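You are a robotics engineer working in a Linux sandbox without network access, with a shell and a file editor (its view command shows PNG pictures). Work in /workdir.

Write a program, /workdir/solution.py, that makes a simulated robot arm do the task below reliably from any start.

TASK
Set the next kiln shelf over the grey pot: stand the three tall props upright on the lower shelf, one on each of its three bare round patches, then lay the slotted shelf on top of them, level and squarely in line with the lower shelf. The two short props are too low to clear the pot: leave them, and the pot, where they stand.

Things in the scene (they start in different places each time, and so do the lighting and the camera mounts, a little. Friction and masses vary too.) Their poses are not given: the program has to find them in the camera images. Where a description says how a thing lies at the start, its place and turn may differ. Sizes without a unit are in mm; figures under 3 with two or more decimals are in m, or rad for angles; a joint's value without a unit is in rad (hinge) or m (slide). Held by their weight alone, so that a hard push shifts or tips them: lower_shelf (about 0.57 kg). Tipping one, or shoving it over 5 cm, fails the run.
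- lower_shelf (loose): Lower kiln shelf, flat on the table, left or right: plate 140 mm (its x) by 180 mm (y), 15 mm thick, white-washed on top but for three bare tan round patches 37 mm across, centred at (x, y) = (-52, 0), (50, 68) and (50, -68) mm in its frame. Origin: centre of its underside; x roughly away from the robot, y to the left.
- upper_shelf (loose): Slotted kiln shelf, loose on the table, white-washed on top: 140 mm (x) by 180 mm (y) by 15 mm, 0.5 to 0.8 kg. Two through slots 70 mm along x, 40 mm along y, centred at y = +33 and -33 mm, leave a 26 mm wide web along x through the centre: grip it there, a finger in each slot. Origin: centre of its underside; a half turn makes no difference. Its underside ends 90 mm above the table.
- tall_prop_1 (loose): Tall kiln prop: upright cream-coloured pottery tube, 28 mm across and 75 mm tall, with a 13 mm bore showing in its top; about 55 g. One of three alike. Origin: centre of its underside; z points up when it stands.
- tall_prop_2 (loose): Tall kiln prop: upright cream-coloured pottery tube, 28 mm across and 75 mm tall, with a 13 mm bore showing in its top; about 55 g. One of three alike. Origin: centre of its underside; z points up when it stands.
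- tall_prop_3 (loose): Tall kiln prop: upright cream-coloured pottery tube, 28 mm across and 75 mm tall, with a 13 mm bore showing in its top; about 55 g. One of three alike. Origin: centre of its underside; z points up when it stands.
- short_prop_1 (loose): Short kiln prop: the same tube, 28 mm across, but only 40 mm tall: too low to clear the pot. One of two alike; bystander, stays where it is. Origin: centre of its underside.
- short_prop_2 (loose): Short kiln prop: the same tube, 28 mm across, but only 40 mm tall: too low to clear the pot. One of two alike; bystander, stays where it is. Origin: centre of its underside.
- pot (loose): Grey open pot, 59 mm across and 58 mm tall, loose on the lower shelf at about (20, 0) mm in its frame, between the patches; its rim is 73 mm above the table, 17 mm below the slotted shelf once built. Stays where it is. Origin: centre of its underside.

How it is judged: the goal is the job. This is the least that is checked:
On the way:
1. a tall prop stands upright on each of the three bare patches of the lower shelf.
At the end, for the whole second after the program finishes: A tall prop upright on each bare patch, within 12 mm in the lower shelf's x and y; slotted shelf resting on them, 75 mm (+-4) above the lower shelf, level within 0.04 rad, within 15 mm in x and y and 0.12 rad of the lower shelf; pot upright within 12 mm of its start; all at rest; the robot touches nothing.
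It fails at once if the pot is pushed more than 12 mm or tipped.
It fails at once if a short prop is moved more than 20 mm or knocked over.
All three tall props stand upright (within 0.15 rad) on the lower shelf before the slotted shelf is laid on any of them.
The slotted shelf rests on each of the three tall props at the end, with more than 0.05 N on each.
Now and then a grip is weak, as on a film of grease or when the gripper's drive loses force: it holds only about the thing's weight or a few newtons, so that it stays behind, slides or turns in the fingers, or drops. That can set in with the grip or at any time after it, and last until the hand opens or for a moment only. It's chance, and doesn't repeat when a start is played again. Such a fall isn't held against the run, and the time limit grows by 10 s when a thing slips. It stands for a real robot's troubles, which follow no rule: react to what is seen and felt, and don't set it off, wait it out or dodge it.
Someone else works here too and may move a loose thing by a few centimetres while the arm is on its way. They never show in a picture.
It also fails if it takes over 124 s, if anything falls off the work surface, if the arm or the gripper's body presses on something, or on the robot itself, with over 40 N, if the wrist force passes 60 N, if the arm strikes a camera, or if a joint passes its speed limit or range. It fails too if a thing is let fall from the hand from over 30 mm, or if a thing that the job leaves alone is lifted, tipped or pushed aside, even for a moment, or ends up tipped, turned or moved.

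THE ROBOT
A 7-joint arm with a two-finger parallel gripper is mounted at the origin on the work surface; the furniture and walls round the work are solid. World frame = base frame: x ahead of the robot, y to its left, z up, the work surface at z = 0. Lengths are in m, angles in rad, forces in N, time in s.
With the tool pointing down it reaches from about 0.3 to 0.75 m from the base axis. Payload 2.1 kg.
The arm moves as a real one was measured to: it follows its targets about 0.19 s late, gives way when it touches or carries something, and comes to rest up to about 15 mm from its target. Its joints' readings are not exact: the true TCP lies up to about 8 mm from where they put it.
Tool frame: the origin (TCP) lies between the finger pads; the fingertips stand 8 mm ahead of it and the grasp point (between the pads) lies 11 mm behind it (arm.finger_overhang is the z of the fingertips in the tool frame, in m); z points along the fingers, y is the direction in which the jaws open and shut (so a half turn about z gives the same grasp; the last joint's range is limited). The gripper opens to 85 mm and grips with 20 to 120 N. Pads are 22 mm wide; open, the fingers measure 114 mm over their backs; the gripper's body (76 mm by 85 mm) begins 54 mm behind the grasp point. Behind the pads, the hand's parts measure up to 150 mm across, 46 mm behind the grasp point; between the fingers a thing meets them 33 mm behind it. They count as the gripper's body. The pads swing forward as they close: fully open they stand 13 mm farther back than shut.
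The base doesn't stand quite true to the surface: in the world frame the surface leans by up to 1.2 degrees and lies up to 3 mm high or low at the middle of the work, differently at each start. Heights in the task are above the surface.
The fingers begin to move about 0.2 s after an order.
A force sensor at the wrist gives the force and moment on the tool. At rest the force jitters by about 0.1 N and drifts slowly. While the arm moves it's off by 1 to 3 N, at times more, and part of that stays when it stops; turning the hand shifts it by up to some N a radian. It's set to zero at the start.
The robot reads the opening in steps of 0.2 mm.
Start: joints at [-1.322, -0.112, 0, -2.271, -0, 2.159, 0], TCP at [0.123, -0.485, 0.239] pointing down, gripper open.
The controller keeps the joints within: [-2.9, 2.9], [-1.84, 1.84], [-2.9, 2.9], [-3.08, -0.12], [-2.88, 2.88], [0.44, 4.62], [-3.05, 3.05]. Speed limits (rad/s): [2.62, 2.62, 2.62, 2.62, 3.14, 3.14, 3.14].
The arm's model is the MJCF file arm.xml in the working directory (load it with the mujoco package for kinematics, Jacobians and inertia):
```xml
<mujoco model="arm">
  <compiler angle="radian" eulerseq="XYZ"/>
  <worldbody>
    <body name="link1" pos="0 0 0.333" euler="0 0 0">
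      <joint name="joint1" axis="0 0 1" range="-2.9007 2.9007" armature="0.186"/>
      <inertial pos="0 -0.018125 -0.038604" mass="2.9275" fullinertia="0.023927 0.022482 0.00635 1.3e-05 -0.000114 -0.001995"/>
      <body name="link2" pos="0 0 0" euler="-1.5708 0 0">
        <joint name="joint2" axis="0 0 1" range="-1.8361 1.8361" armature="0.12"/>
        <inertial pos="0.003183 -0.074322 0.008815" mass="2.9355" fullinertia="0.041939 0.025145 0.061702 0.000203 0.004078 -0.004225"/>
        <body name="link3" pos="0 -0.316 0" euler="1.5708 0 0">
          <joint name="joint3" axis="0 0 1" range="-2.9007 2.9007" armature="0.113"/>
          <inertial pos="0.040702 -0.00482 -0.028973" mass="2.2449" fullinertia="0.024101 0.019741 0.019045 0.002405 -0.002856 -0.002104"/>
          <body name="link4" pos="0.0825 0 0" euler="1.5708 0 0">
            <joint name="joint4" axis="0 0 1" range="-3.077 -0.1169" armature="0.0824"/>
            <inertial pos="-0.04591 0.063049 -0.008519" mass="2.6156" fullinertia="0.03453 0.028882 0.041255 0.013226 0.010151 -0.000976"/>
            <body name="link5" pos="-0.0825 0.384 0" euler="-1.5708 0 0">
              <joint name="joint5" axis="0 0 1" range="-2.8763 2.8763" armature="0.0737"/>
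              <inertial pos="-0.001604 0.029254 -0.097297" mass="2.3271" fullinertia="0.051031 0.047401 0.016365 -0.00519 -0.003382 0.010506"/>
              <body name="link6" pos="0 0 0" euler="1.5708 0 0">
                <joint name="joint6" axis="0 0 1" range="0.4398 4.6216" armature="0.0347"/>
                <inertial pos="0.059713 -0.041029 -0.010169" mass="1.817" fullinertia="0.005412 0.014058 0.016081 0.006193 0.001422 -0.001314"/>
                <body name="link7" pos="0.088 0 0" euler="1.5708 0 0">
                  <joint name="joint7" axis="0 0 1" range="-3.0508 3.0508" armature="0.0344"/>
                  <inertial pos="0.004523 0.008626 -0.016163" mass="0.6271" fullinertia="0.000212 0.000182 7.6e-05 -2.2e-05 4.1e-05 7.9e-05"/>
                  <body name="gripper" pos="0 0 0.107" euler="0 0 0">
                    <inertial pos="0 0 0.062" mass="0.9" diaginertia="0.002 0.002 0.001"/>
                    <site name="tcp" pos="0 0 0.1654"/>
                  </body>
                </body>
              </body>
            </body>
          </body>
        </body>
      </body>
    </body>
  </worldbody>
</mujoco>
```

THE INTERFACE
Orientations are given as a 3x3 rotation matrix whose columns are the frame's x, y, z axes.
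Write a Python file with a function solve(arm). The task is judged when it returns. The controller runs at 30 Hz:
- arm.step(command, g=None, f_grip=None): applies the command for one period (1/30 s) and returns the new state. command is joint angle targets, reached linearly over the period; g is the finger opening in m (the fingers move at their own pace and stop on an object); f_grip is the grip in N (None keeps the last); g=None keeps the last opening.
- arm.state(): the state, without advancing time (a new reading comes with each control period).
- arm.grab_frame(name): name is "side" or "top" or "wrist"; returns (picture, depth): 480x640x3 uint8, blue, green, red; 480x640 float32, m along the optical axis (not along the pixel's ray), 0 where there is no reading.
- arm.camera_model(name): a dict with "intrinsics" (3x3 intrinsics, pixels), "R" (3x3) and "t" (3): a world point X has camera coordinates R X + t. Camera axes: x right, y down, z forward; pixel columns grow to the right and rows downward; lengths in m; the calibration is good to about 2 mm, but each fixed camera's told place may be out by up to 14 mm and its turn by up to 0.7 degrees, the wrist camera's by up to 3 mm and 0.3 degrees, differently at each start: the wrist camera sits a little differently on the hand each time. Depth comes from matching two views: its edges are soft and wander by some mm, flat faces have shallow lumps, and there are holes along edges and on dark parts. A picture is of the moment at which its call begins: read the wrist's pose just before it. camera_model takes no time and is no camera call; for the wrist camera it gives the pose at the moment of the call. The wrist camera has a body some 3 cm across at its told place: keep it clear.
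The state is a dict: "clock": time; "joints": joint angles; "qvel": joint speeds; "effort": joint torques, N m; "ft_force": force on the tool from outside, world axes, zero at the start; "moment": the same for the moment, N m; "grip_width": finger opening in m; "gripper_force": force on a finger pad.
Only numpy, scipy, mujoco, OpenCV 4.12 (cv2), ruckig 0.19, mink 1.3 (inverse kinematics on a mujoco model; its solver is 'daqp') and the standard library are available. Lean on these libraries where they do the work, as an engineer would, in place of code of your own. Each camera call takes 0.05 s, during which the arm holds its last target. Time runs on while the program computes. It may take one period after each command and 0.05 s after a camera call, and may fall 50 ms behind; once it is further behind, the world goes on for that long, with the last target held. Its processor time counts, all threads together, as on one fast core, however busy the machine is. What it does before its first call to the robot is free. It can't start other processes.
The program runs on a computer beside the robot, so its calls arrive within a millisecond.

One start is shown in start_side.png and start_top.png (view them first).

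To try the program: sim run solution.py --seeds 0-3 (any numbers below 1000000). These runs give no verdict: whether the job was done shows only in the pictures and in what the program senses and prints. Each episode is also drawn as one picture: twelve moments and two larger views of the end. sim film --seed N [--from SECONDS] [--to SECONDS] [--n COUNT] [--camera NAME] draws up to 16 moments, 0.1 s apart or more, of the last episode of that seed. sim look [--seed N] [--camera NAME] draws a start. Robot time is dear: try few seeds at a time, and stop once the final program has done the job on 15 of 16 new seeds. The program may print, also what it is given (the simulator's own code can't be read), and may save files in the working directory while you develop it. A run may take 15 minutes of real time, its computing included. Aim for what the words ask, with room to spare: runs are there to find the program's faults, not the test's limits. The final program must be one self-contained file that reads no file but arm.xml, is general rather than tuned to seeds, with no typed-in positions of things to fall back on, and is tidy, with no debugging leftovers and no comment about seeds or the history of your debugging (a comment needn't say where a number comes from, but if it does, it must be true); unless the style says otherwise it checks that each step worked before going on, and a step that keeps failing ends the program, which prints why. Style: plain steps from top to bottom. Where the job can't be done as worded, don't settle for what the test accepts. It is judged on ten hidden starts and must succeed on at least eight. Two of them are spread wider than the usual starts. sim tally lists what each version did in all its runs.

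View /workdir/start_side.png

View /workdir/start_top.png

```bash
cd /workdir; ls -la; sim --help; sim run --help; nproc; python3 -V
```

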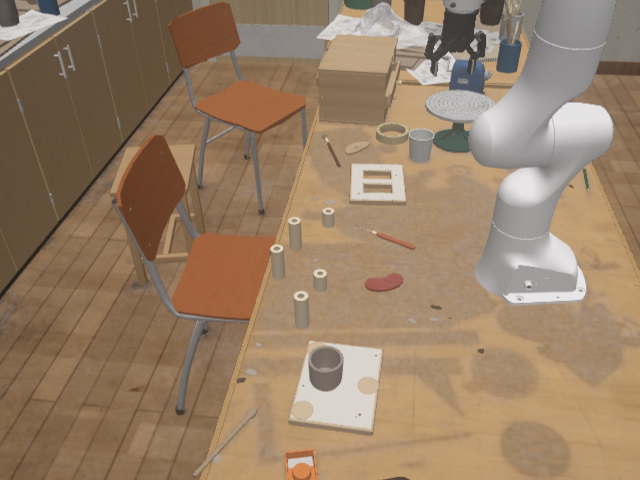

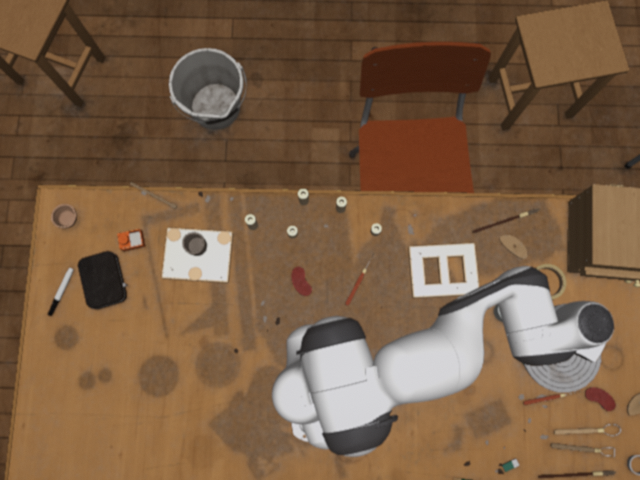

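```text
total 736
drwxr-xr-x  3 agent agent   4096 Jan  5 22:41 .
drwxr-xr-x 23 root  root    4096 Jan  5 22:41 ..
-rw-r--r--  1 agent agent   2519 Jan  1  1970 arm.xml
drwxr-xr-x  2 agent agent   4096 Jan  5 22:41 pics
-rw-r--r--  1 agent agent 355816 Jan  1  1970 start_side.png
-rw-r--r--  1 agent agent 377575 Jan  1  1970 start_top.png
usage: sim [-h] {run,look,film,tally} ...

positional arguments:
  {run,look,film,tally}

options:
  -h, --help            show this help message and exit
usage: sim run [-h] [--seeds SEEDS] [--film] program

positional arguments:
  program

options:
  -h, --help     show this help message and exit
  --seeds SEEDS
  --film
4
Python 3.13.15
```

```bash
cd /workdir; ls -la . pics; sim look --help; sim film --help; sim tally; for s in 1 2 3 4 5 6; do sim look --seed $s --camera top; done; ls pics
```

```text
.:
total 736
drwxr-xr-x  3 agent agent   4096 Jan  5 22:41 .
drwxr-xr-x 23 root  root    4096 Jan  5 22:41 ..
-rw-r--r--  1 agent agent   2519 Jan  1  1970 arm.xml
drwxr-xr-x  2 agent agent   4096 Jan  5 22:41 pics
-rw-r--r--  1 agent agent 355816 Jan  1  1970 start_side.png
-rw-r--r--  1 agent agent 377575 Jan  1  1970 start_top.png

pics:
total 8
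drwxr-xr-x 2 agent agent 4096 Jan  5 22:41 .
drwxr-xr-x 3 agent agent 4096 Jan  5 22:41 ..
usage: sim look [-h] [--seed SEED] [--camera CAMERA]

options:
  -h, --help       show this help message and exit
  --seed SEED
  --camera CAMERA
usage: sim film [-h] [--seed SEED] [--from START] [--to STOP] [--n N]
                [--camera CAMERA]

options:
  -h, --help       show this help message and exit
  --seed SEED
  --from START
  --to STOP
  --n N
  --camera CAMERA
no runs yet
picture: /workdir/pics/look_1.png
picture: /workdir/pics/look_2.png
picture: /workdir/pics/look_3.png
picture: /workdir/pics/look_4.png
picture: /workdir/pics/look_5.png
picture: /workdir/pics/look_6.png
look_1.png
look_2.png
look_3.png
look_4.png
look_5.png
look_6.png
```

```bash
cd /workdir; python3 -c "
import cv2,numpy as np
I=[cv2.imread(f'pics/look_{i}.png') for i in range(1,7)];print(I[0].shape)
cv2.imwrite('pics/m.png',np.vstack([np.hstack(I[:3]),np.hstack(I[3:])]))"
```

View /workdir/pics/m.png

```text
(480, 640, 3)
```

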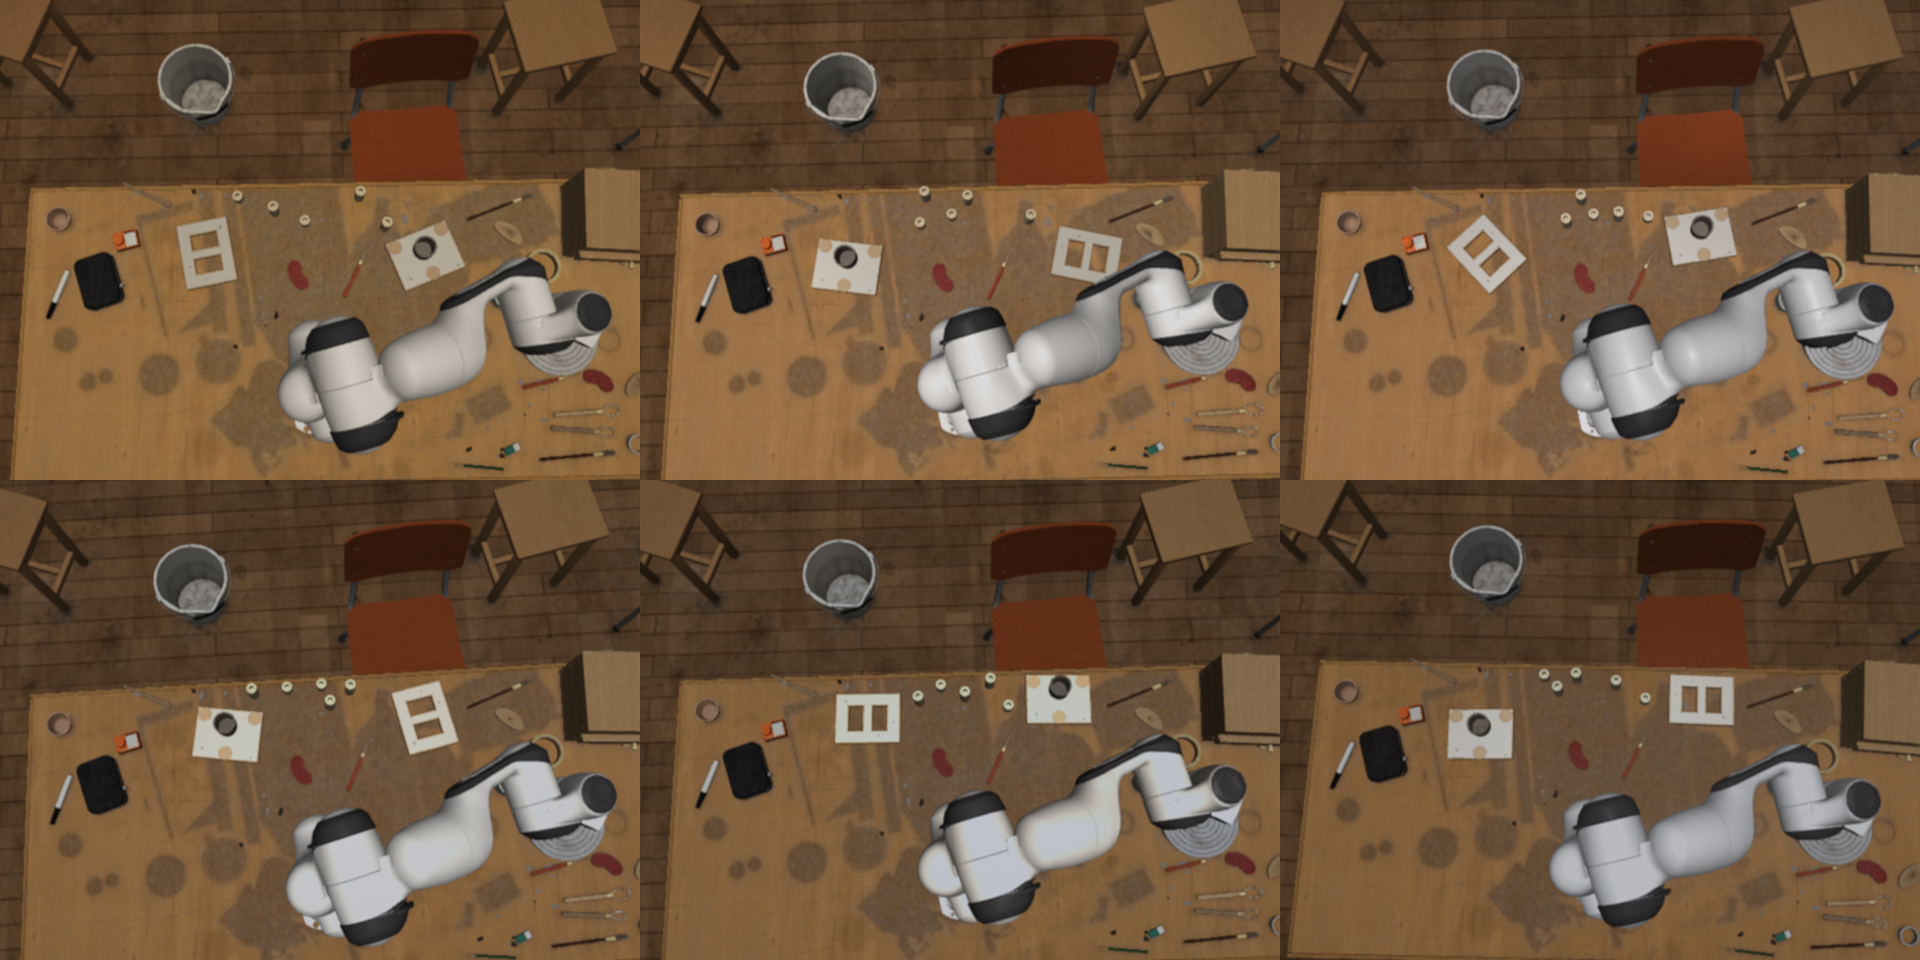

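```bash
cd /workdir; mkdir -p d; cat > probe.py <<'E'
import numpy as np, mujoco, pickle, time
from scipy.spatial.transform import Rotation as Rot
M=mujoco.MjModel.from_xml_path('arm.xml');D=mujoco.MjData(M)
def fk(q):
    D.qpos[:]=q;mujoco.mj_kinematics(M,D);mujoco.mj_comPos(M,D);return D.site_xpos[0].copy(),D.site_xmat[0].reshape(3,3).copy()
def ik(p,R,q):
    q=q.copy();J=np.zeros((6,7))
    for i in range(100):
        a,B=fk(q);e=np.r_[p-a,Rot.from_matrix(R@B.T).as_rotvec()]
        if np.abs(e).max()<1e-6:break
        mujoco.mj_jacSite(M,D,J[:3],J[3:],0);J[:,2]=0
        dq=np.linalg.pinv(J)@e;q+=dq*min(1,.3/np.abs(dq).max())
    return q
def down(y): return Rot.from_euler('z',y).as_matrix()@np.diag([1,-1,-1.])
def solve(arm):
    np.set_printoptions(precision=4,suppress=True,linewidth=150)
    s=arm.state();print(s);q=np.array(s['joints']);p,R=fk(q);print(p,R)
    out=[]
    def grab(n):
        s=arm.state();m=arm.camera_model(n);i,d=arm.grab_frame(n);out.append((n,s,m,i,d))
    for n in('side','top','wrist'):
        m=arm.camera_model(n);print(n,m,-np.array(m['R']).T@m['t']);grab(n)
    print('cam in tool',R.T@(-np.array(m['R']).T@m['t']-p),R.T@np.array(m['R']).T)
    for P,y in [((.4,-.28,.25),0),((.45,0,.25),0),((.4,.28,.25),0),((.4,.28,.15),0),((.4,.28,.15),1.5),((.4,.28,.15),-1.5),((.5,0,.15),0),((.5,0,.15),1.5),((.4,-.28,.15),0)]:
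        q1=ik(np.array(P),down(y),q);n=int(max(1.2,np.abs(q1-q).max()*1.2)*30)
        for k in range(1,n+1):
            u=k/n;s=arm.step(q+(q1-q)*(10*u**3-15*u**4+6*u**5))
        q=q1
        for k in range(31):
            s=arm.step(q)
            if k%6==0:print(k,(fk(s['joints'])[0]-P)*1e3,(s['joints']-q)*1e3,s['ft_force'])
        grab('wrist')
    grab('top');grab('side')
    for k in range(40):
        s=arm.step(q,.028,40);print(round(s['grip_width'],4),end=' ')
    grab('wrist')
    pickle.dump(out,open('d/probe%d.pk'%(int(abs(out[0][2]['t'][0])*1e6)%1000),'wb'))
E
time sim run probe.py --seeds 1; ls d pics
```

```text
seed 1: ran (28.32 s)
  peaks (forces smoothed over 0.04 s; joint_speed as a share of its limit): {'wrist_N': 2.33, 'joint_speed': 0.5}
  printed:
    {'clock': 0.0, 'joints': array([-1.322 , -0.1122,  0.    , -2.2728,  0.    ,  2.1591, -0.    ]), 'qvel': array([-0.0007, -0.0003,  0.0009,  0.0007,  0.0004,  0.0009, -0.0001]), 'effort': array([  0.437 , -26.6586,   0.3809,  23.1516,   0.6826,   2.4635,   0.0878]), 'ft_force': array([0., 0., 0.]), 'moment': array([ 0.0059, -0.0136,  0.004 ]), 'gripper_force': 0.0, 'grip_width': 0.08534399999999999}
    [ 0.1229 -0.4838  0.2387] [[ 0.2462 -0.9692 -0.0004]
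     [-0.9692 -0.2462  0.0014]
     [-0.0015 -0.     -1.    ]]
    side {'intrinsics': array([[612.0812,   0.    , 323.6219],
           [  0.    , 612.0812, 235.1925],
           [  0.    ,   0.    ,   1.    ]]), 'R': array([[-0.9962, -0.0857,  0.0138],
           [-0.064 ,  0.6172, -0.7842],
           [ 0.0587, -0.7821, -0.6203]]), 't': array([0.3629, 0.0644, 1.3351])} [0.2872 1.0356 0.8737]
    top {'intrinsics': array([[635.4211,   0.    , 322.5859],
           [  0.    , 635.4211, 234.8058],
           [  0.    ,   0.    ,   1.    ]]), 'R': array([[-0.0188, -0.9998, -0.0029],
           [-0.9856,  0.019 , -0.1679],
           [ 0.168 , -0.0003, -0.9858]]), 't': array([0.0159, 0.3532, 1.6724])} [0.0675 0.0097 1.708 ]
    wrist {'intrinsics': array([[381.2815,   0.    , 319.5684],
           [  0.    , 381.2815, 243.6506],
           [  0.    ,   0.    ,   1.    ]]), 'R': array([[ 0.9692,  0.2462, -0.0003],
           [ 0.2379, -0.9361,  0.2589],
           [ 0.0635, -0.251 , -0.9659]]), 't': array([ 0.0099, -0.5144,  0.248 ])} [ 0.097  -0.4217  0.3728]
    cam in tool [-0.0668  0.0098 -0.1339] [[ 0.      0.9655  0.2604]
     [-1.     -0.      0.0003]
     [ 0.0003 -0.2604  0.9655]]
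    0 [ 8.1574 -2.3607 -5.3608] [-15.6143  27.1768  21.8355  14.4359   0.0086  16.3551  71.4688] [2.5621 4.5029 0.5283]
    6 [ 8.1311  0.7083 -4.4596] [-6.6081 20.4154 17.8072  9.199   0.0129 15.6259 35.3653] [ 0.5037  2.9274 -0.2393]
    12 [ 5.6147 -2.2619 -4.7274] [-6.6011 20.0316  9.6888  8.1792  0.021  15.63   22.3172] [ 0.5039  2.4852 -0.0404]
    18 [ 5.4965 -2.3342 -4.7863] [-6.5959 20.017   9.4215  8.0308  0.0112 15.6454 20.8479] [0.639  2.518  0.0538]
    24 [ 5.4893 -2.3428 -4.7855] [-6.6078 20.0209  9.4118  8.0399  0.0076 15.6292 20.6453] [ 0.6413  2.8406 -0.2089]
    30 [ 5.4928 -2.3283 -4.7933] [-6.5885 20.017   9.4218  8.0153  0.0052 15.6451 20.6075] [ 0.8549  2.4722 -0.0858]
    0 [ 7.9655 -0.5282 -4.4802] [-17.5911  30.2616  17.7797  18.2201   0.0057  11.1788 -21.1683] [-0.0236  4.2965 -0.699 ]
    6 [ 4.932   1.5638 -3.9804] [-10.1849  19.6502  14.8046   8.6465   0.0136  11.1939 -10.3243] [ 0.4379  2.7854 -0.4607]
    12 [ 4.5666 -0.8854 -4.1543] [-10.1852  19.0343   8.9646   7.634   -0.011   11.1814 -10.3108] [1.04   2.8099 0.0892]
    18 [ 4.5274 -0.9514 -4.2037] [-10.1648  19.0491   8.7719   7.5382   0.0184  11.1883 -10.3222] [ 0.5874  2.6484 -0.0057]
    24 [ 4.5265 -0.9594 -4.2046] [-10.1665  19.0454   8.7618   7.5314   0.0018  11.194  -10.3279] [ 0.6656  2.885  -0.1637]
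    30 [ 4.5249 -0.958  -4.2012] [-10.1804  19.0332   8.7698   7.5275   0.026   11.1903 -10.3283] [ 0.5581  2.6    -0.0348]
    0 [-4.9241 -5.3574 -3.6344] [-16.6984 -19.2999  14.1103 -31.4046   0.0147  15.2109 -22.738 ] [-0.7158  4.15   -0.6313]
    6 [-5.6988 -1.9843 -3.8147] [ -7.9294 -15.1092  11.8752 -27.377    0.0129  15.22   -10.8024] [ 0.7761  2.7758 -0.13  ]
    12 [-4.1635 -3.7746 -3.5658] [ -7.9462 -15.0791   6.8003 -26.803   -0.0055  15.1986 -10.8012] [ 0.5693  2.3862 -0.3801]
    18 [-4.1025 -3.8265 -3.5436] [ -7.9326 -15.0872   6.6135 -26.7665   0.006   15.2152 -10.784 ] [ 0.6582  2.681  -0.0803]
    24 [-4.1061 -3.8366 -3.5524] [ -7.9464 -15.0787   6.6151 -26.7727   0.004   15.1952 -10.7965] [ 0.6009  2.834  -0.0529]
    30 [-4.1038 -3.8248 -3.538 ] [ -7.9319 -15.102    6.6187 -26.7698   0.0027  15.2153 -10.7891] [ 0.5837  2.7958 -0.2284]
    0 [-2.9213 -2.8365  0.4475] [ -7.9317  -1.4284   6.6111   4.3728   0.0217 -23.6648 -10.7823] [ 0.6354  3.0013 -1.014 ]
    6 [-2.5699 -2.585  -1.1312] [ -7.9412   1.8202   6.6288   3.1141  -0.0009 -17.6146 -10.788 ] [ 0.757   2.8324 -0.0445]
    12 [-2.4089 -2.4796 -1.0735] [ -7.938    1.8143   6.6109   3.0998   0.0103 -16.8895 -10.7876] [0.4759 2.5998 0.1855]
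    18 [-2.3918 -2.4704 -1.0665] [ -7.942    1.8137   6.6112   3.1033   0.007  -16.8262 -10.7854] [0.5022 2.6689 0.2743]
    24 [-2.3912 -2.4617 -1.061 ] [ -7.944    1.8107   6.6285   3.1134   0.0021 -16.8264 -10.7997] [0.9296 2.355  0.0425]
    30 [-2.3882 -2.4716 -1.0672] [ -7.9462   1.8126   6.6093   3.0957   0.0064 -16.8048 -10.7733] [0.6034 2.7716 0.1421]
    0 [-2.1589 -2.2929 -0.9745] [ -7.9389   1.818    6.6303   3.1201   0.019  -15.7852  44.242 ] [-2.4376  3.8071  0.8393]
    6 [-2.1599 -2.3116 -0.9811] [ -7.9455   1.8149   6.6105   3.1026   0.0029 -15.7973  23.0643] [-1.7392  3.6651  0.1598]
    12 [-2.1623 -2.2983 -0.9773] [ -7.9294   1.8135   6.6185   3.1087   0.0081 -15.7889  19.1992] [-1.8409  3.5927  0.1728]
    18 [-2.1667 -2.305  -0.9875] [ -7.9307   1.8201   6.6123   3.0882   0.013  -15.7743  18.4973] [-1.7669  3.4551 -0.078 ]
    24 [-2.1586 -2.3033 -0.9846] [ -7.9427   1.8278   6.6176   3.1034   0.0126 -15.7691  18.3748] [-1.8613  3.7259 -0.0489]
    30 [-2.1569 -2.2977 -0.9781] [ -7.9313   1.8227   6.6128   3.1152   0.0162 -15.7772  18.3484] [-1.7496  3.4233 -0.0565]
    0 [-2.1448 -2.3256 -0.978 ] [ -7.9417   1.8058   6.5632   3.0941   0.0107 -15.7721 -21.1234] [-0.1653  0.119  -0.2669]
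    6 [-2.1573 -2.3163 -0.9812] [ -7.9294   1.8125   6.5823   3.0988   0.0076 -15.7941 -14.7122] [-0.4473 -0.0855  0.0281]
    12 [-2.1449 -2.3134 -0.9763] [ -7.9489   1.8155   6.5928   3.1088   0.0044 -15.7671 -13.5371] [-0.5579  0.0155 -0.0459]
    18 [-2.1472 -2.3139 -0.9754] [ -7.928    1.8134   6.5705   3.1115   0.017  -15.7815 -13.3213] [-0.2882 -0.0861  0.0692]
    24 [-2.1544 -2.3189 -0.9789] [ -7.9311   1.8075   6.5759   3.0983   0.0079 -15.7933 -13.2798] [-0.3089  0.0484 -0.1289]
    30 [-2.1503 -2.3007 -0.9673] [ -7.9135   1.798    6.5812   3.1114   0.0203 -15.7734 -13.2691] [-0.2785 -0.2965  0.135 ]
    0 [-8.4591  1.4264 -0.6749] [  8.0046 -15.881   -5.0961 -19.7259   0.0278  -5.6608  32.4753] [ 1.1873  2.1535 -0.1008]
    6 [-8.43    1.1742 -0.6794] [  7.5128 -15.7984  -5.1108 -19.6361   0.0013  -5.6651  22.6172] [ 0.8159  2.4528 -0.0003]
    12 [-8.4329  1.1822 -0.677 ] [  7.5169 -15.8095  -5.1009 -19.6422   0.0104  -5.6719  20.937 ] [0.6003 2.7601 0.0492]
    18 [-8.4277  1.1876 -0.6786] [  7.5258 -15.7982  -5.095  -19.6355  -0.005   -5.6577  20.6181] [0.799  2.5184 0.068 ]
    24 [-8.4349  1.1767 -0.685 ] [  7.524  -15.7945  -5.1161 -19.6455  -0.0013  -5.6632  20.5546] [0.6867 2.7502 0.0018]
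    30 [-8.4428  1.1793 -0.6911] [  7.5155 -15.7924  -5.1061 -19.6568   0.0141  -5.67    20.5466] [ 0.7195  2.6541 -0.1437]
    0 [-8.3739  1.179  -0.6369] [  7.5153 -15.7883  -5.1077 -19.5194   0.0172  -5.6662  45.2133] [-1.8082  3.7721  0.3976]
    6 [-8.3793  1.1835 -0.6452] [  7.529  -15.7766  -5.1105 -19.5254   0.0108  -5.667   25.0269] [-2.1008  4.0559  0.1006]
    12 [-8.3824  1.1902 -0.6497] [  7.5335 -15.7699  -5.0985 -19.528   -0.001   -5.669   21.344 ] [-1.9836  4.0476  0.2895]
    18 [-8.3815  1.193  -0.6401] [  7.5198 -15.792   -5.0826 -19.5289   0.0131  -5.6792  20.6686] [-2.0551  3.9803  0.0691]
    24 [-8.3739  1.1792 -0.6316] [  7.5263 -15.7998  -5.1183 -19.5182   0.0169  -5.6759  20.562 ] [-2.0265  3.7409  0.1226]
    30 [-8.3679  1.1765 -0.6297] [  7.5257 -15.7977  -5.1203 -19.5144   0.0056  -5.6596  20.5198] [-1.9218  3.9589  0.152 ]
    0 [-0.1611 -2.4616 -2.3269] [ 11.2996  15.51   -15.5671  15.8799   0.0103 -13.929  -73.3016] [ 0.8035  1.4808 -0.1292]
    6 [-2.2822 -3.8055 -3.0969] [  3.496   15.5118 -12.5219  13.9753   0.0062 -13.9174 -29.3378] [0.8832 2.7568 0.0357]
    12 [-0.6311 -1.3744 -3.1458] [  3.4832  15.5178  -6.5185  13.863    0.0316 -13.9239 -16.261 ] [0.8026 2.4486 0.0604]
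    18 [-0.5784 -1.308  -3.1359] [  3.4812  15.5026  -6.3408  13.8708   0.0206 -13.9305 -14.6194] [1.1164 2.7071 0.1642]
    24 [-0.5699 -1.3    -3.1373] [  3.5049  15.5125  -6.34    13.8794   0.0163 -13.9311 -14.373 ] [1.0981 2.439  0.0401]
    30 [-0.5702 -1.3025 -3.1375] [  3.5042  15.5125  -6.3427  13.8771   0.0113 -13.9226 -14.317 ] [ 0.7432  2.2706 -0.1226]
    0.0853 0.0853 0.0853 0.0853 0.0853 0.0853 0.082 0.0776 0.0732 0.0685 0.0638 0.059 0.0541 0.0491 0.044 0.0388 0.0334 0.0289 0.0281 0.0281 0.0281 0.0281 0.0281 0.0281 0.0281 0.0281 0.0281 0.0281 0.0281 0.0281 0.0281 0.0281 0.0281 0.0281 0.0281 0.0281 0.0281 0.0281 0.0281 0.0281 
seed 1 drawn, picture: /workdir/pics/film_1_1.png
1 run
d:
probe893.pk

pics:
film_1_1.png
look_1.png
look_2.png
look_3.png
look_4.png
look_5.png
look_6.png
m.png

real	0m35.303s
user	0m0.031s
sys	0m0.023s
```

```bash
cd /workdir; cat > v.py <<'E'
import pickle,cv2,numpy as np
o=pickle.load(open('d/probe893.pk','rb'))
def hm(m,d):
    K=m['intrinsics'];u,v=np.meshgrid(np.arange(640),np.arange(480))
    P=(np.dstack([(u-K[0,2])/K[0,0]*d,(v-K[1,2])/K[1,1]*d,d])-m['t'])@m['R']
    c=cv2.applyColorMap(np.clip((P[...,2]+.02)/.12*255,0,255).astype('u1'),cv2.COLORMAP_TURBO);c[d==0]=0;return c
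def mk(ix,f):
    T=[np.vstack([o[i][3],hm(o[i][2],o[i][4])]) for i in ix];cv2.imwrite(f,np.hstack(T))
mk([3,4,5],'pics/a.png');mk([6,9,14],'pics/b.png');mk([0,1,11],'pics/c.png')
E
python3 v.py
```

View /workdir/pics/a.png

View /workdir/pics/b.png

View /workdir/pics/c.png

View /workdir/pics/film_1_1.png

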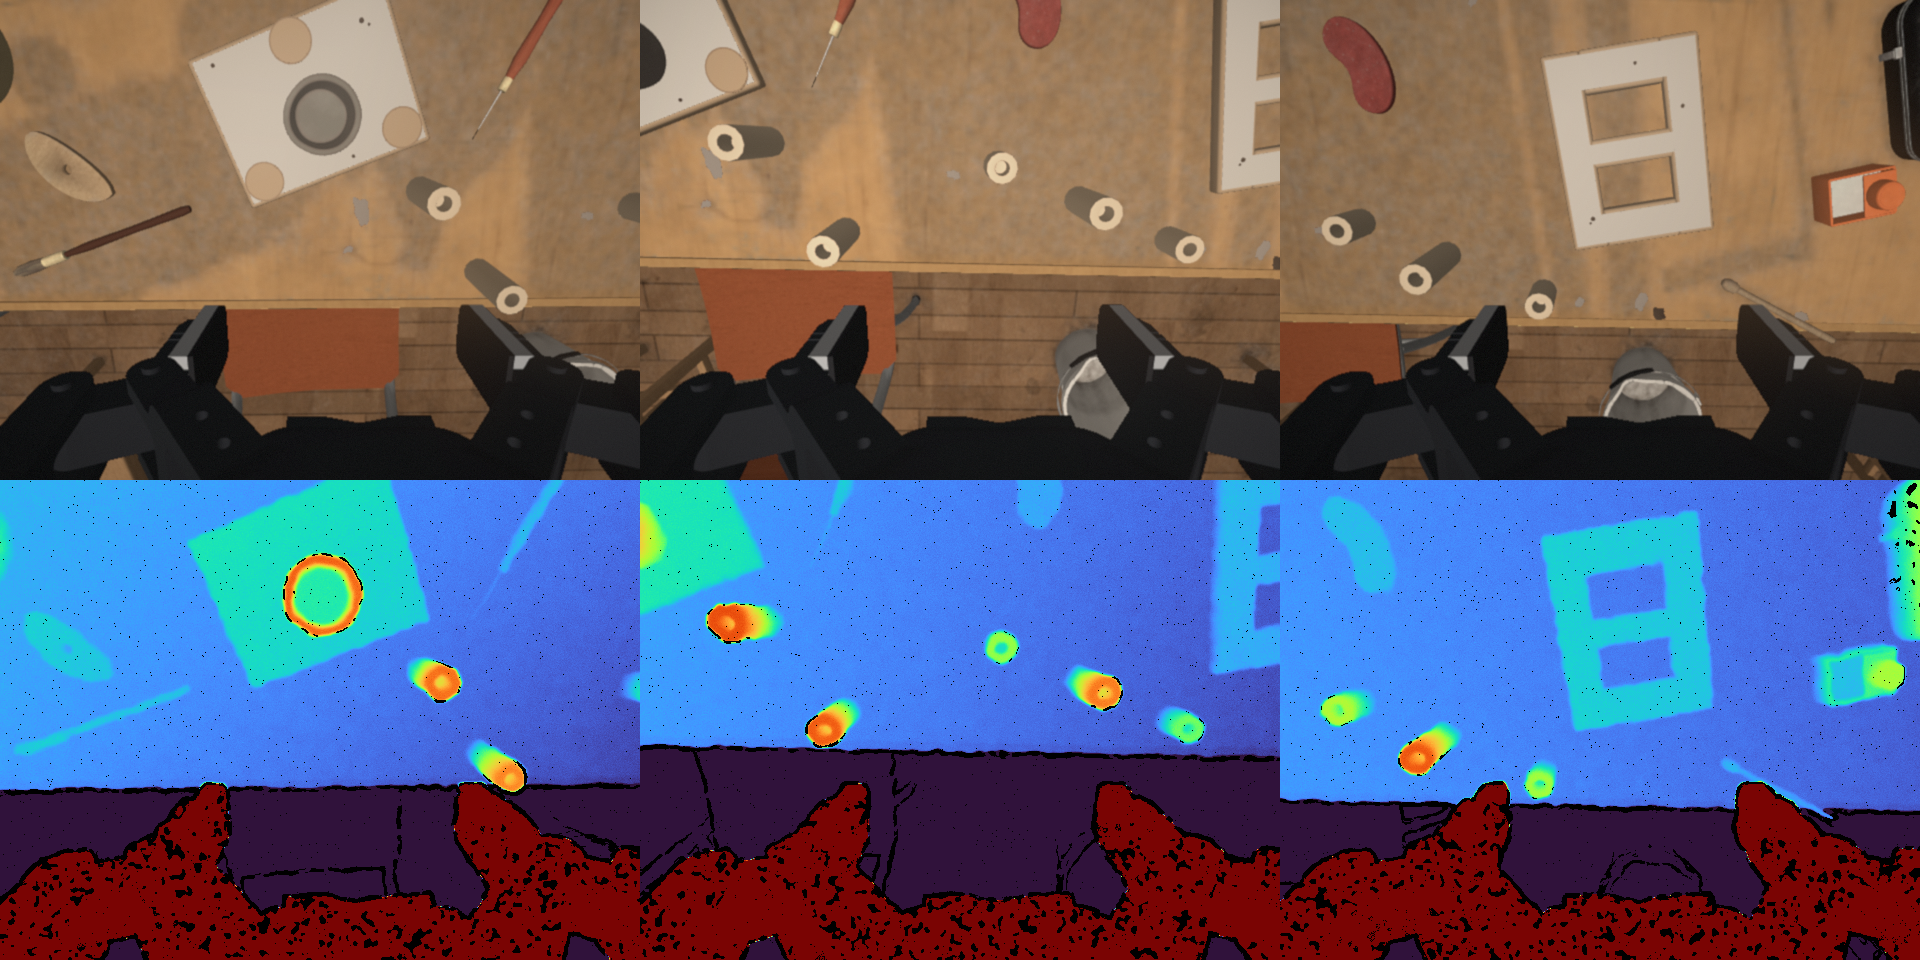

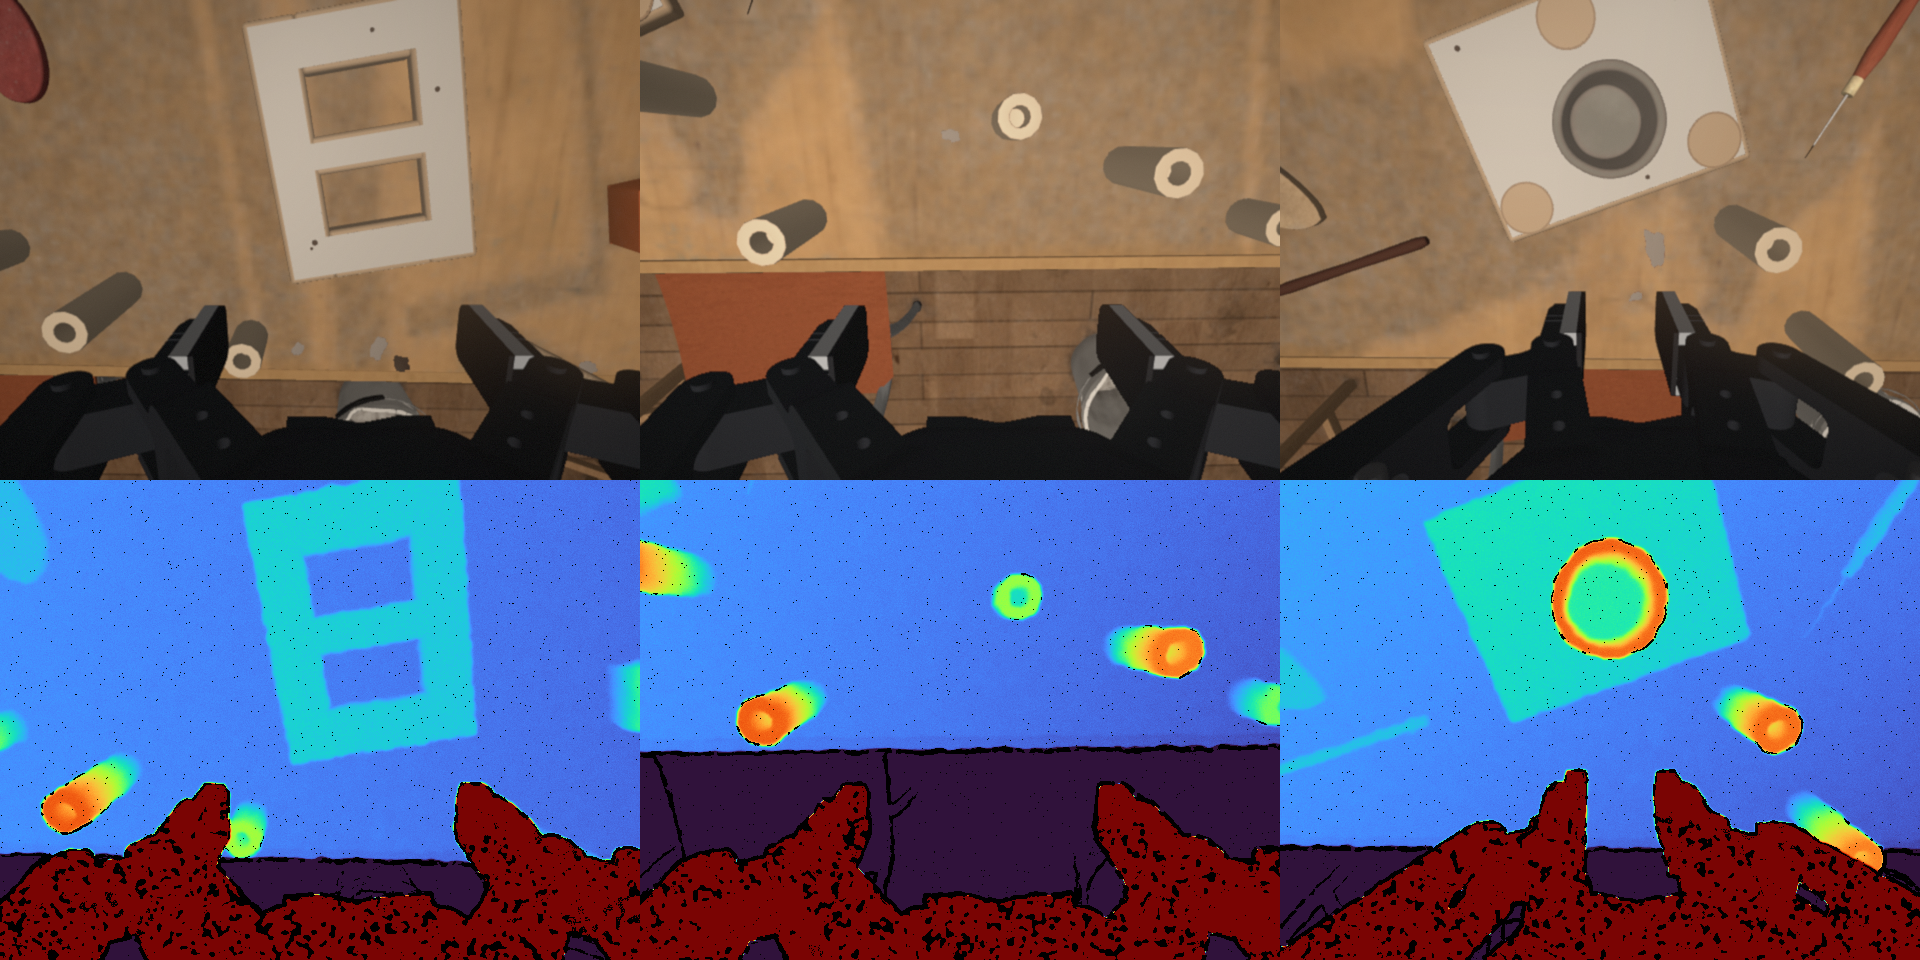

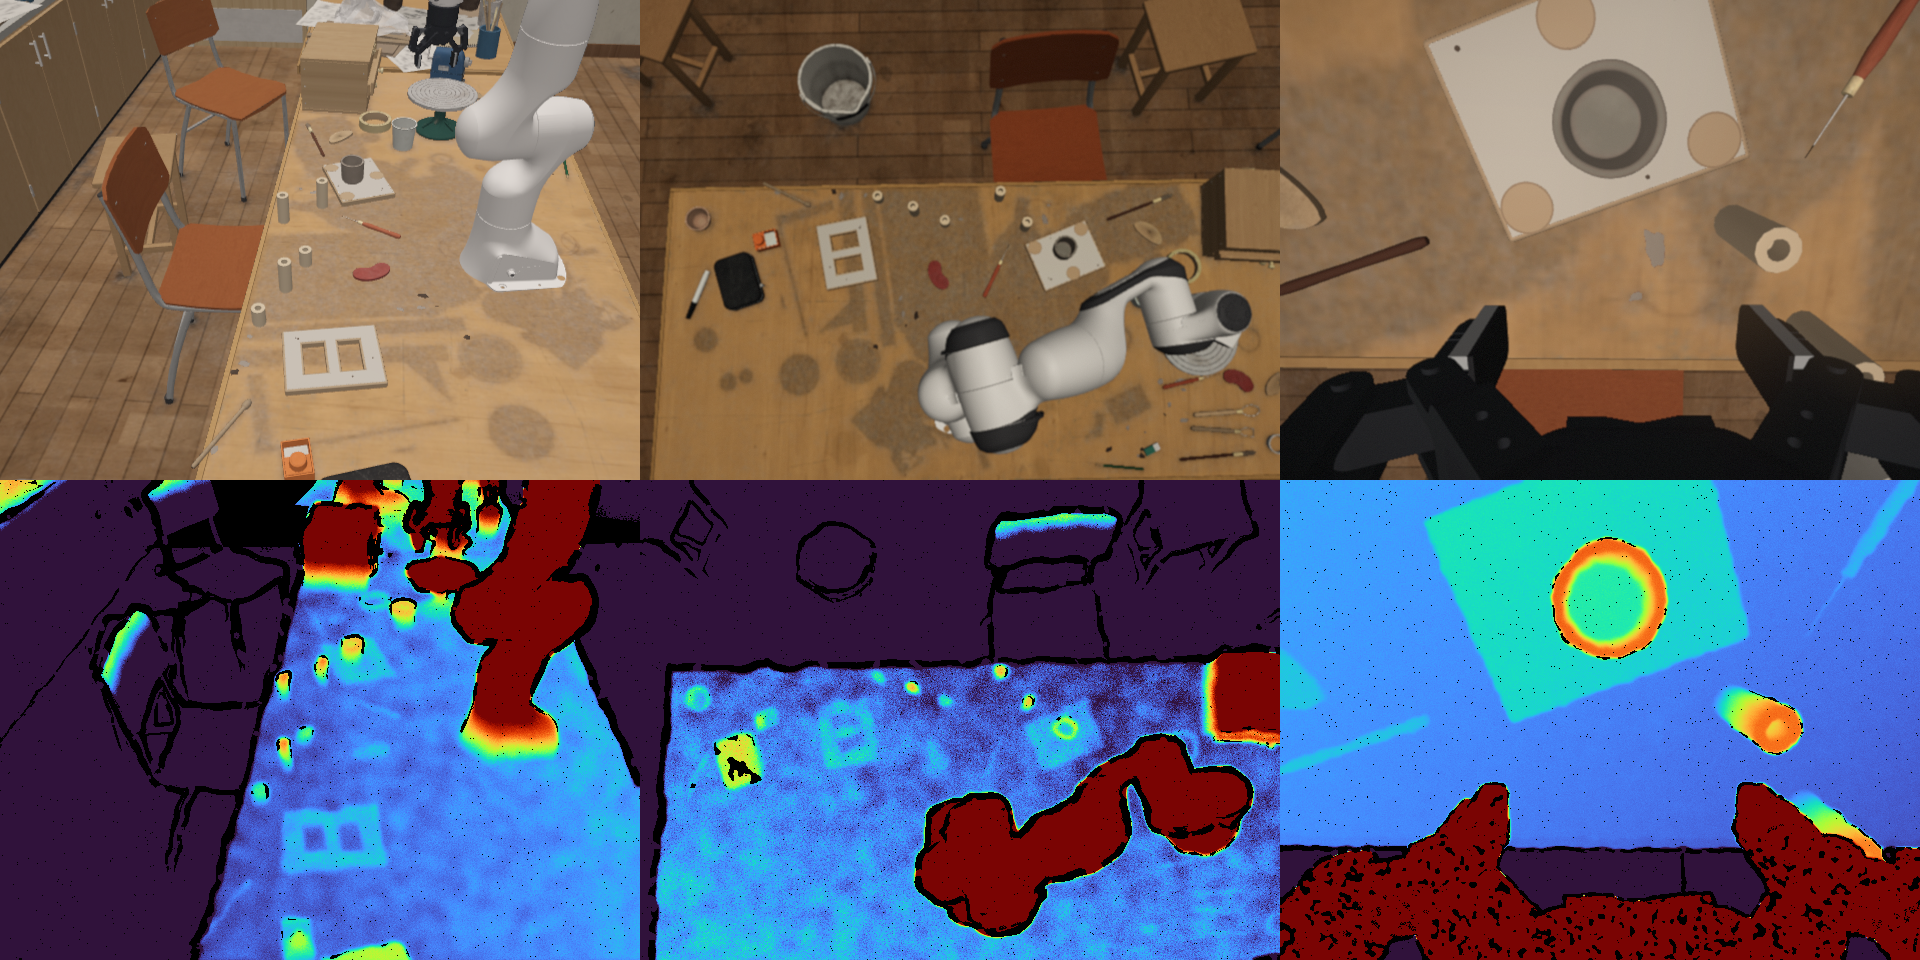

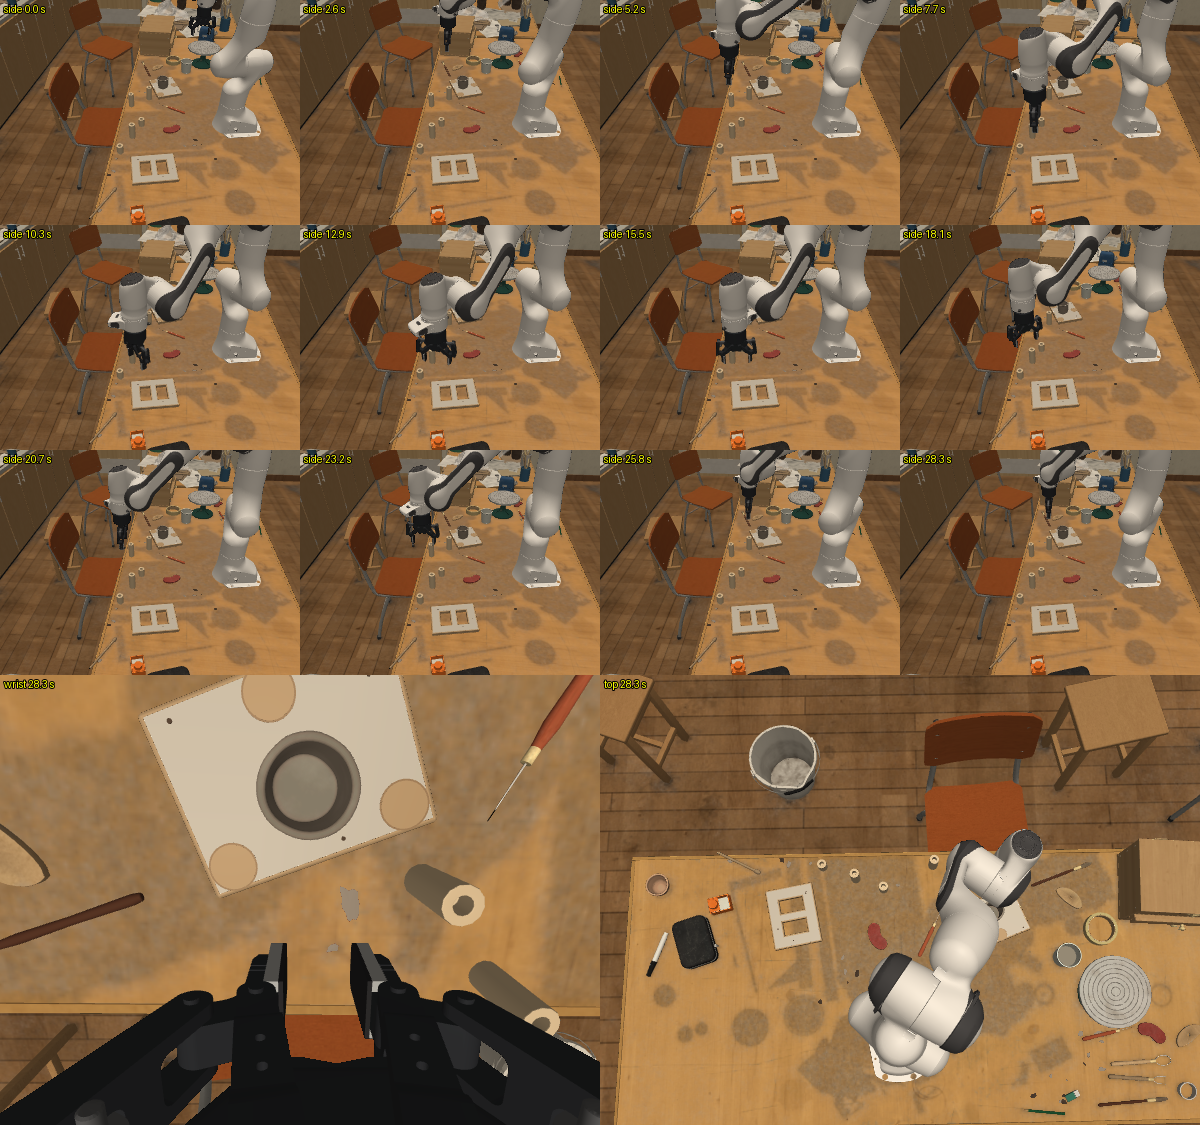

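```bash
cd /workdir; sed -n '1,/^def down/p' probe.py > probe2.py; cat >> probe2.py <<'E'
def solve(arm):
    s=arm.state();q=np.array(s['joints']);out=[];log=[]
    tag=int(abs(arm.camera_model('side')['t'][0])*1e6)%1000
    rng=np.random.default_rng(tag)
    def grab(n):
        s=arm.state();m=arm.camera_model(n);i,d=arm.grab_frame(n);out.append((n,s,m,i,d))
    def go(q1,T,w=15):
        nonlocal q
        n=int(T*30)
        for k in range(1,n+1+w):
            u=min(1,k/n);c=q+(q1-q)*(10*u**3-15*u**4+6*u**5);s=arm.step(c);log.append((c,s))
        q=q1
    for P,y in [((.42,-.25,.34),-.3),((.45,0,.34),0),((.42,.25,.34),.3),((.47,.28,.16),0)]:
        go(ik(np.array(P),down(y),q),1.4);grab('wrist')
    q0=ik(np.array([.45,.1,.27]),down(0),q);go(q0,1.4)
    for i in range(9): go(q0+rng.uniform(-1,1,7)*.09,rng.uniform(.6,1.6),8)
    pickle.dump((out,log),open('d/id%d.pk'%tag,'wb'));print(tag,arm.finger_overhang)
E
sim run probe2.py --seeds 3-5
cat > id.py <<'E'
import pickle,glob,numpy as np,mujoco
from probe import *
np.set_printoptions(precision=3,suppress=True,linewidth=160)
L=[pickle.load(open(f,'rb')) for f in glob.glob('d/id*.pk')]
for out,log in L:
  for n,s,m,i,d in out:
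    p,R=fk(s['joints']);print(R.T@(-m['R'].T@m['t']-p)*1e3)
for dl in [0,.5,1,1.5,2,2.5,3]:
  A=[];b=[]
  for out,log in L:
    C=np.array([c for c,s in log])
    for k in range(5,len(log)):
        s=log[k][1];q=s['joints'];v=s['qvel'];i=int(dl);f=dl-i;c=C[k-i]*(1-f)+C[k-i-1]*f
        D.qpos[:]=q;D.qvel[:]=v;mujoco.mj_forward(M,D);J=np.zeros((6,7));mujoco.mj_jacSite(M,D,J[:3],J[3:],0)
        Jf=np.zeros((6,7));mujoco.mj_jacBody(M,D,Jf[:3],Jf[3:],M.body('gripper').id);J=Jf
        e=c-q;P=J[:3].T@J[:3];Q=J[3:].T@J[3:]
        A.append(np.c_[np.diag(e),P@e,Q@e,-np.diag(v),-P@v,-Q@v,np.eye(7)]);b.append(s['effort']-D.qfrc_bias)
  A=np.vstack(A);b=np.hstack(b);x=np.linalg.lstsq(A,b,rcond=None)[0];print(dl,(A@x-b).reshape(-1,7).std(0),b.reshape(-1,7).std(0),'\n',x)
E
python3 id.py; python3 -c "import matplotlib"
```

```text
seed 3: ran (22.57 s)
  peaks (forces smoothed over 0.04 s; joint_speed as a share of its limit): {'wrist_N': 1.99, 'joint_speed': 0.4}; upsets: ['tall_prop_1 was moved 25 mm at 6.8 s']
  printed:
    140 0.008
seed 4: ran (23.33 s)
  peaks (forces smoothed over 0.04 s; joint_speed as a share of its limit): {'wrist_N': 1.97, 'joint_speed': 0.4}
  printed:
    302 0.008
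seed 5: ran (23.93 s)
  peaks (forces smoothed over 0.04 s; joint_speed as a share of its limit): {'wrist_N': 2.13, 'joint_speed': 0.4}
  printed:
    492 0.008
seed 3 drawn, picture: /workdir/pics/film_4_3.png
seed 4 drawn, picture: /workdir/pics/film_4_4.png
seed 5 drawn, picture: /workdir/pics/film_4_5.png
3 run
[ -66.791    9.802 -133.938]
[ -66.793    9.798 -133.941]
[ -66.792    9.81  -133.94 ]
[ -66.786    9.806 -133.955]
[ -66.785    9.797 -133.94 ]
[ -66.792    9.81  -133.945]
[ -66.794    9.798 -133.946]
[ -66.782    9.816 -133.934]
[ -66.796    9.818 -133.932]
[ -66.794    9.814 -133.945]
[ -66.792    9.811 -133.936]
[ -66.799    9.813 -133.931]
0 [0.349 0.439 0.344 0.254 0.14  0.173 0.102] [1.172 1.22  1.101 0.906 0.581 0.534 0.356] 
 [ 26.12   27.033  45.139  20.408  36.522  23.139  11.598 208.955   7.494   5.347   6.359   6.942   3.061   5.176   3.46    1.805  26.523   1.435  -0.039
  -0.341  -0.171   0.411   0.015   0.052   0.059]
0.5 [0.312 0.419 0.316 0.217 0.106 0.137 0.079] [1.172 1.22  1.101 0.906 0.581 0.534 0.356] 
 [ 29.717  27.662  46.479  21.411  36.884  24.137  11.746 244.034   9.088   5.579   6.516   6.876   3.607   4.997   3.394   1.772  28.725   1.602  -0.062
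  -0.271  -0.176   0.335   0.013   0.044   0.065]
1 [0.267 0.399 0.287 0.175 0.07  0.096 0.052] [1.172 1.22  1.101 0.906 0.581 0.534 0.356] 
 [ 34.036  27.796  47.061  22.156  36.532  24.76   11.449 290.833  11.179   5.792   6.646   6.671   4.218   4.676   3.239   1.667  31.614   1.797  -0.092
  -0.181  -0.185   0.238   0.013   0.027   0.071]
1.5 [0.231 0.389 0.265 0.14  0.036 0.059 0.026] [1.172 1.22  1.101 0.906 0.581 0.534 0.356] 
 [ 38.075  27.684  47.069  22.553  35.69   24.974  10.762 343.078  13.389   5.795   6.743   6.284   4.746   4.186   2.972   1.488  33.715   1.932  -0.122
  -0.081  -0.198   0.133   0.013   0.006   0.076]
2 [0.211 0.39  0.256 0.13  0.016 0.039 0.013] [1.172 1.22  1.101 0.906 0.581 0.534 0.356] 
 [ 42.399  27.125  46.482  22.445  34.138  24.768   9.518 410.061  16.034   5.682   6.892   5.851   5.344   3.608   2.639   1.25   35.939   2.046  -0.156
   0.045  -0.213   0.003   0.014  -0.025   0.08 ]
2.5 [0.236 0.408 0.271 0.165 0.044 0.065 0.036] [1.172 1.22  1.101 0.906 0.581 0.534 0.356] 
 [ 45.471  26.867  45.893  21.878  32.498  24.378   8.15  474.943  18.306   5.27    7.078   5.348   5.759   2.951   2.251   0.997  35.791   2.02   -0.184
   0.167  -0.226  -0.119   0.016  -0.055   0.083]
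3 [0.325 0.451 0.322 0.241 0.078 0.109 0.063] [1.172 1.22  1.101 0.906 0.581 0.534 0.356] 
 [ 47.433  26.956  45.774  20.66   30.705  23.887   6.609 544.173  20.28    4.654   7.39    4.946   6.122   2.288   1.849   0.742  34.012   1.882  -0.206
   0.298  -0.236  -0.243   0.018  -0.087   0.084]
Traceback (most recent call last):
  File "<string>", line 1, in <module>
    import matplotlib
ModuleNotFoundError: No module named 'matplotlib'
```

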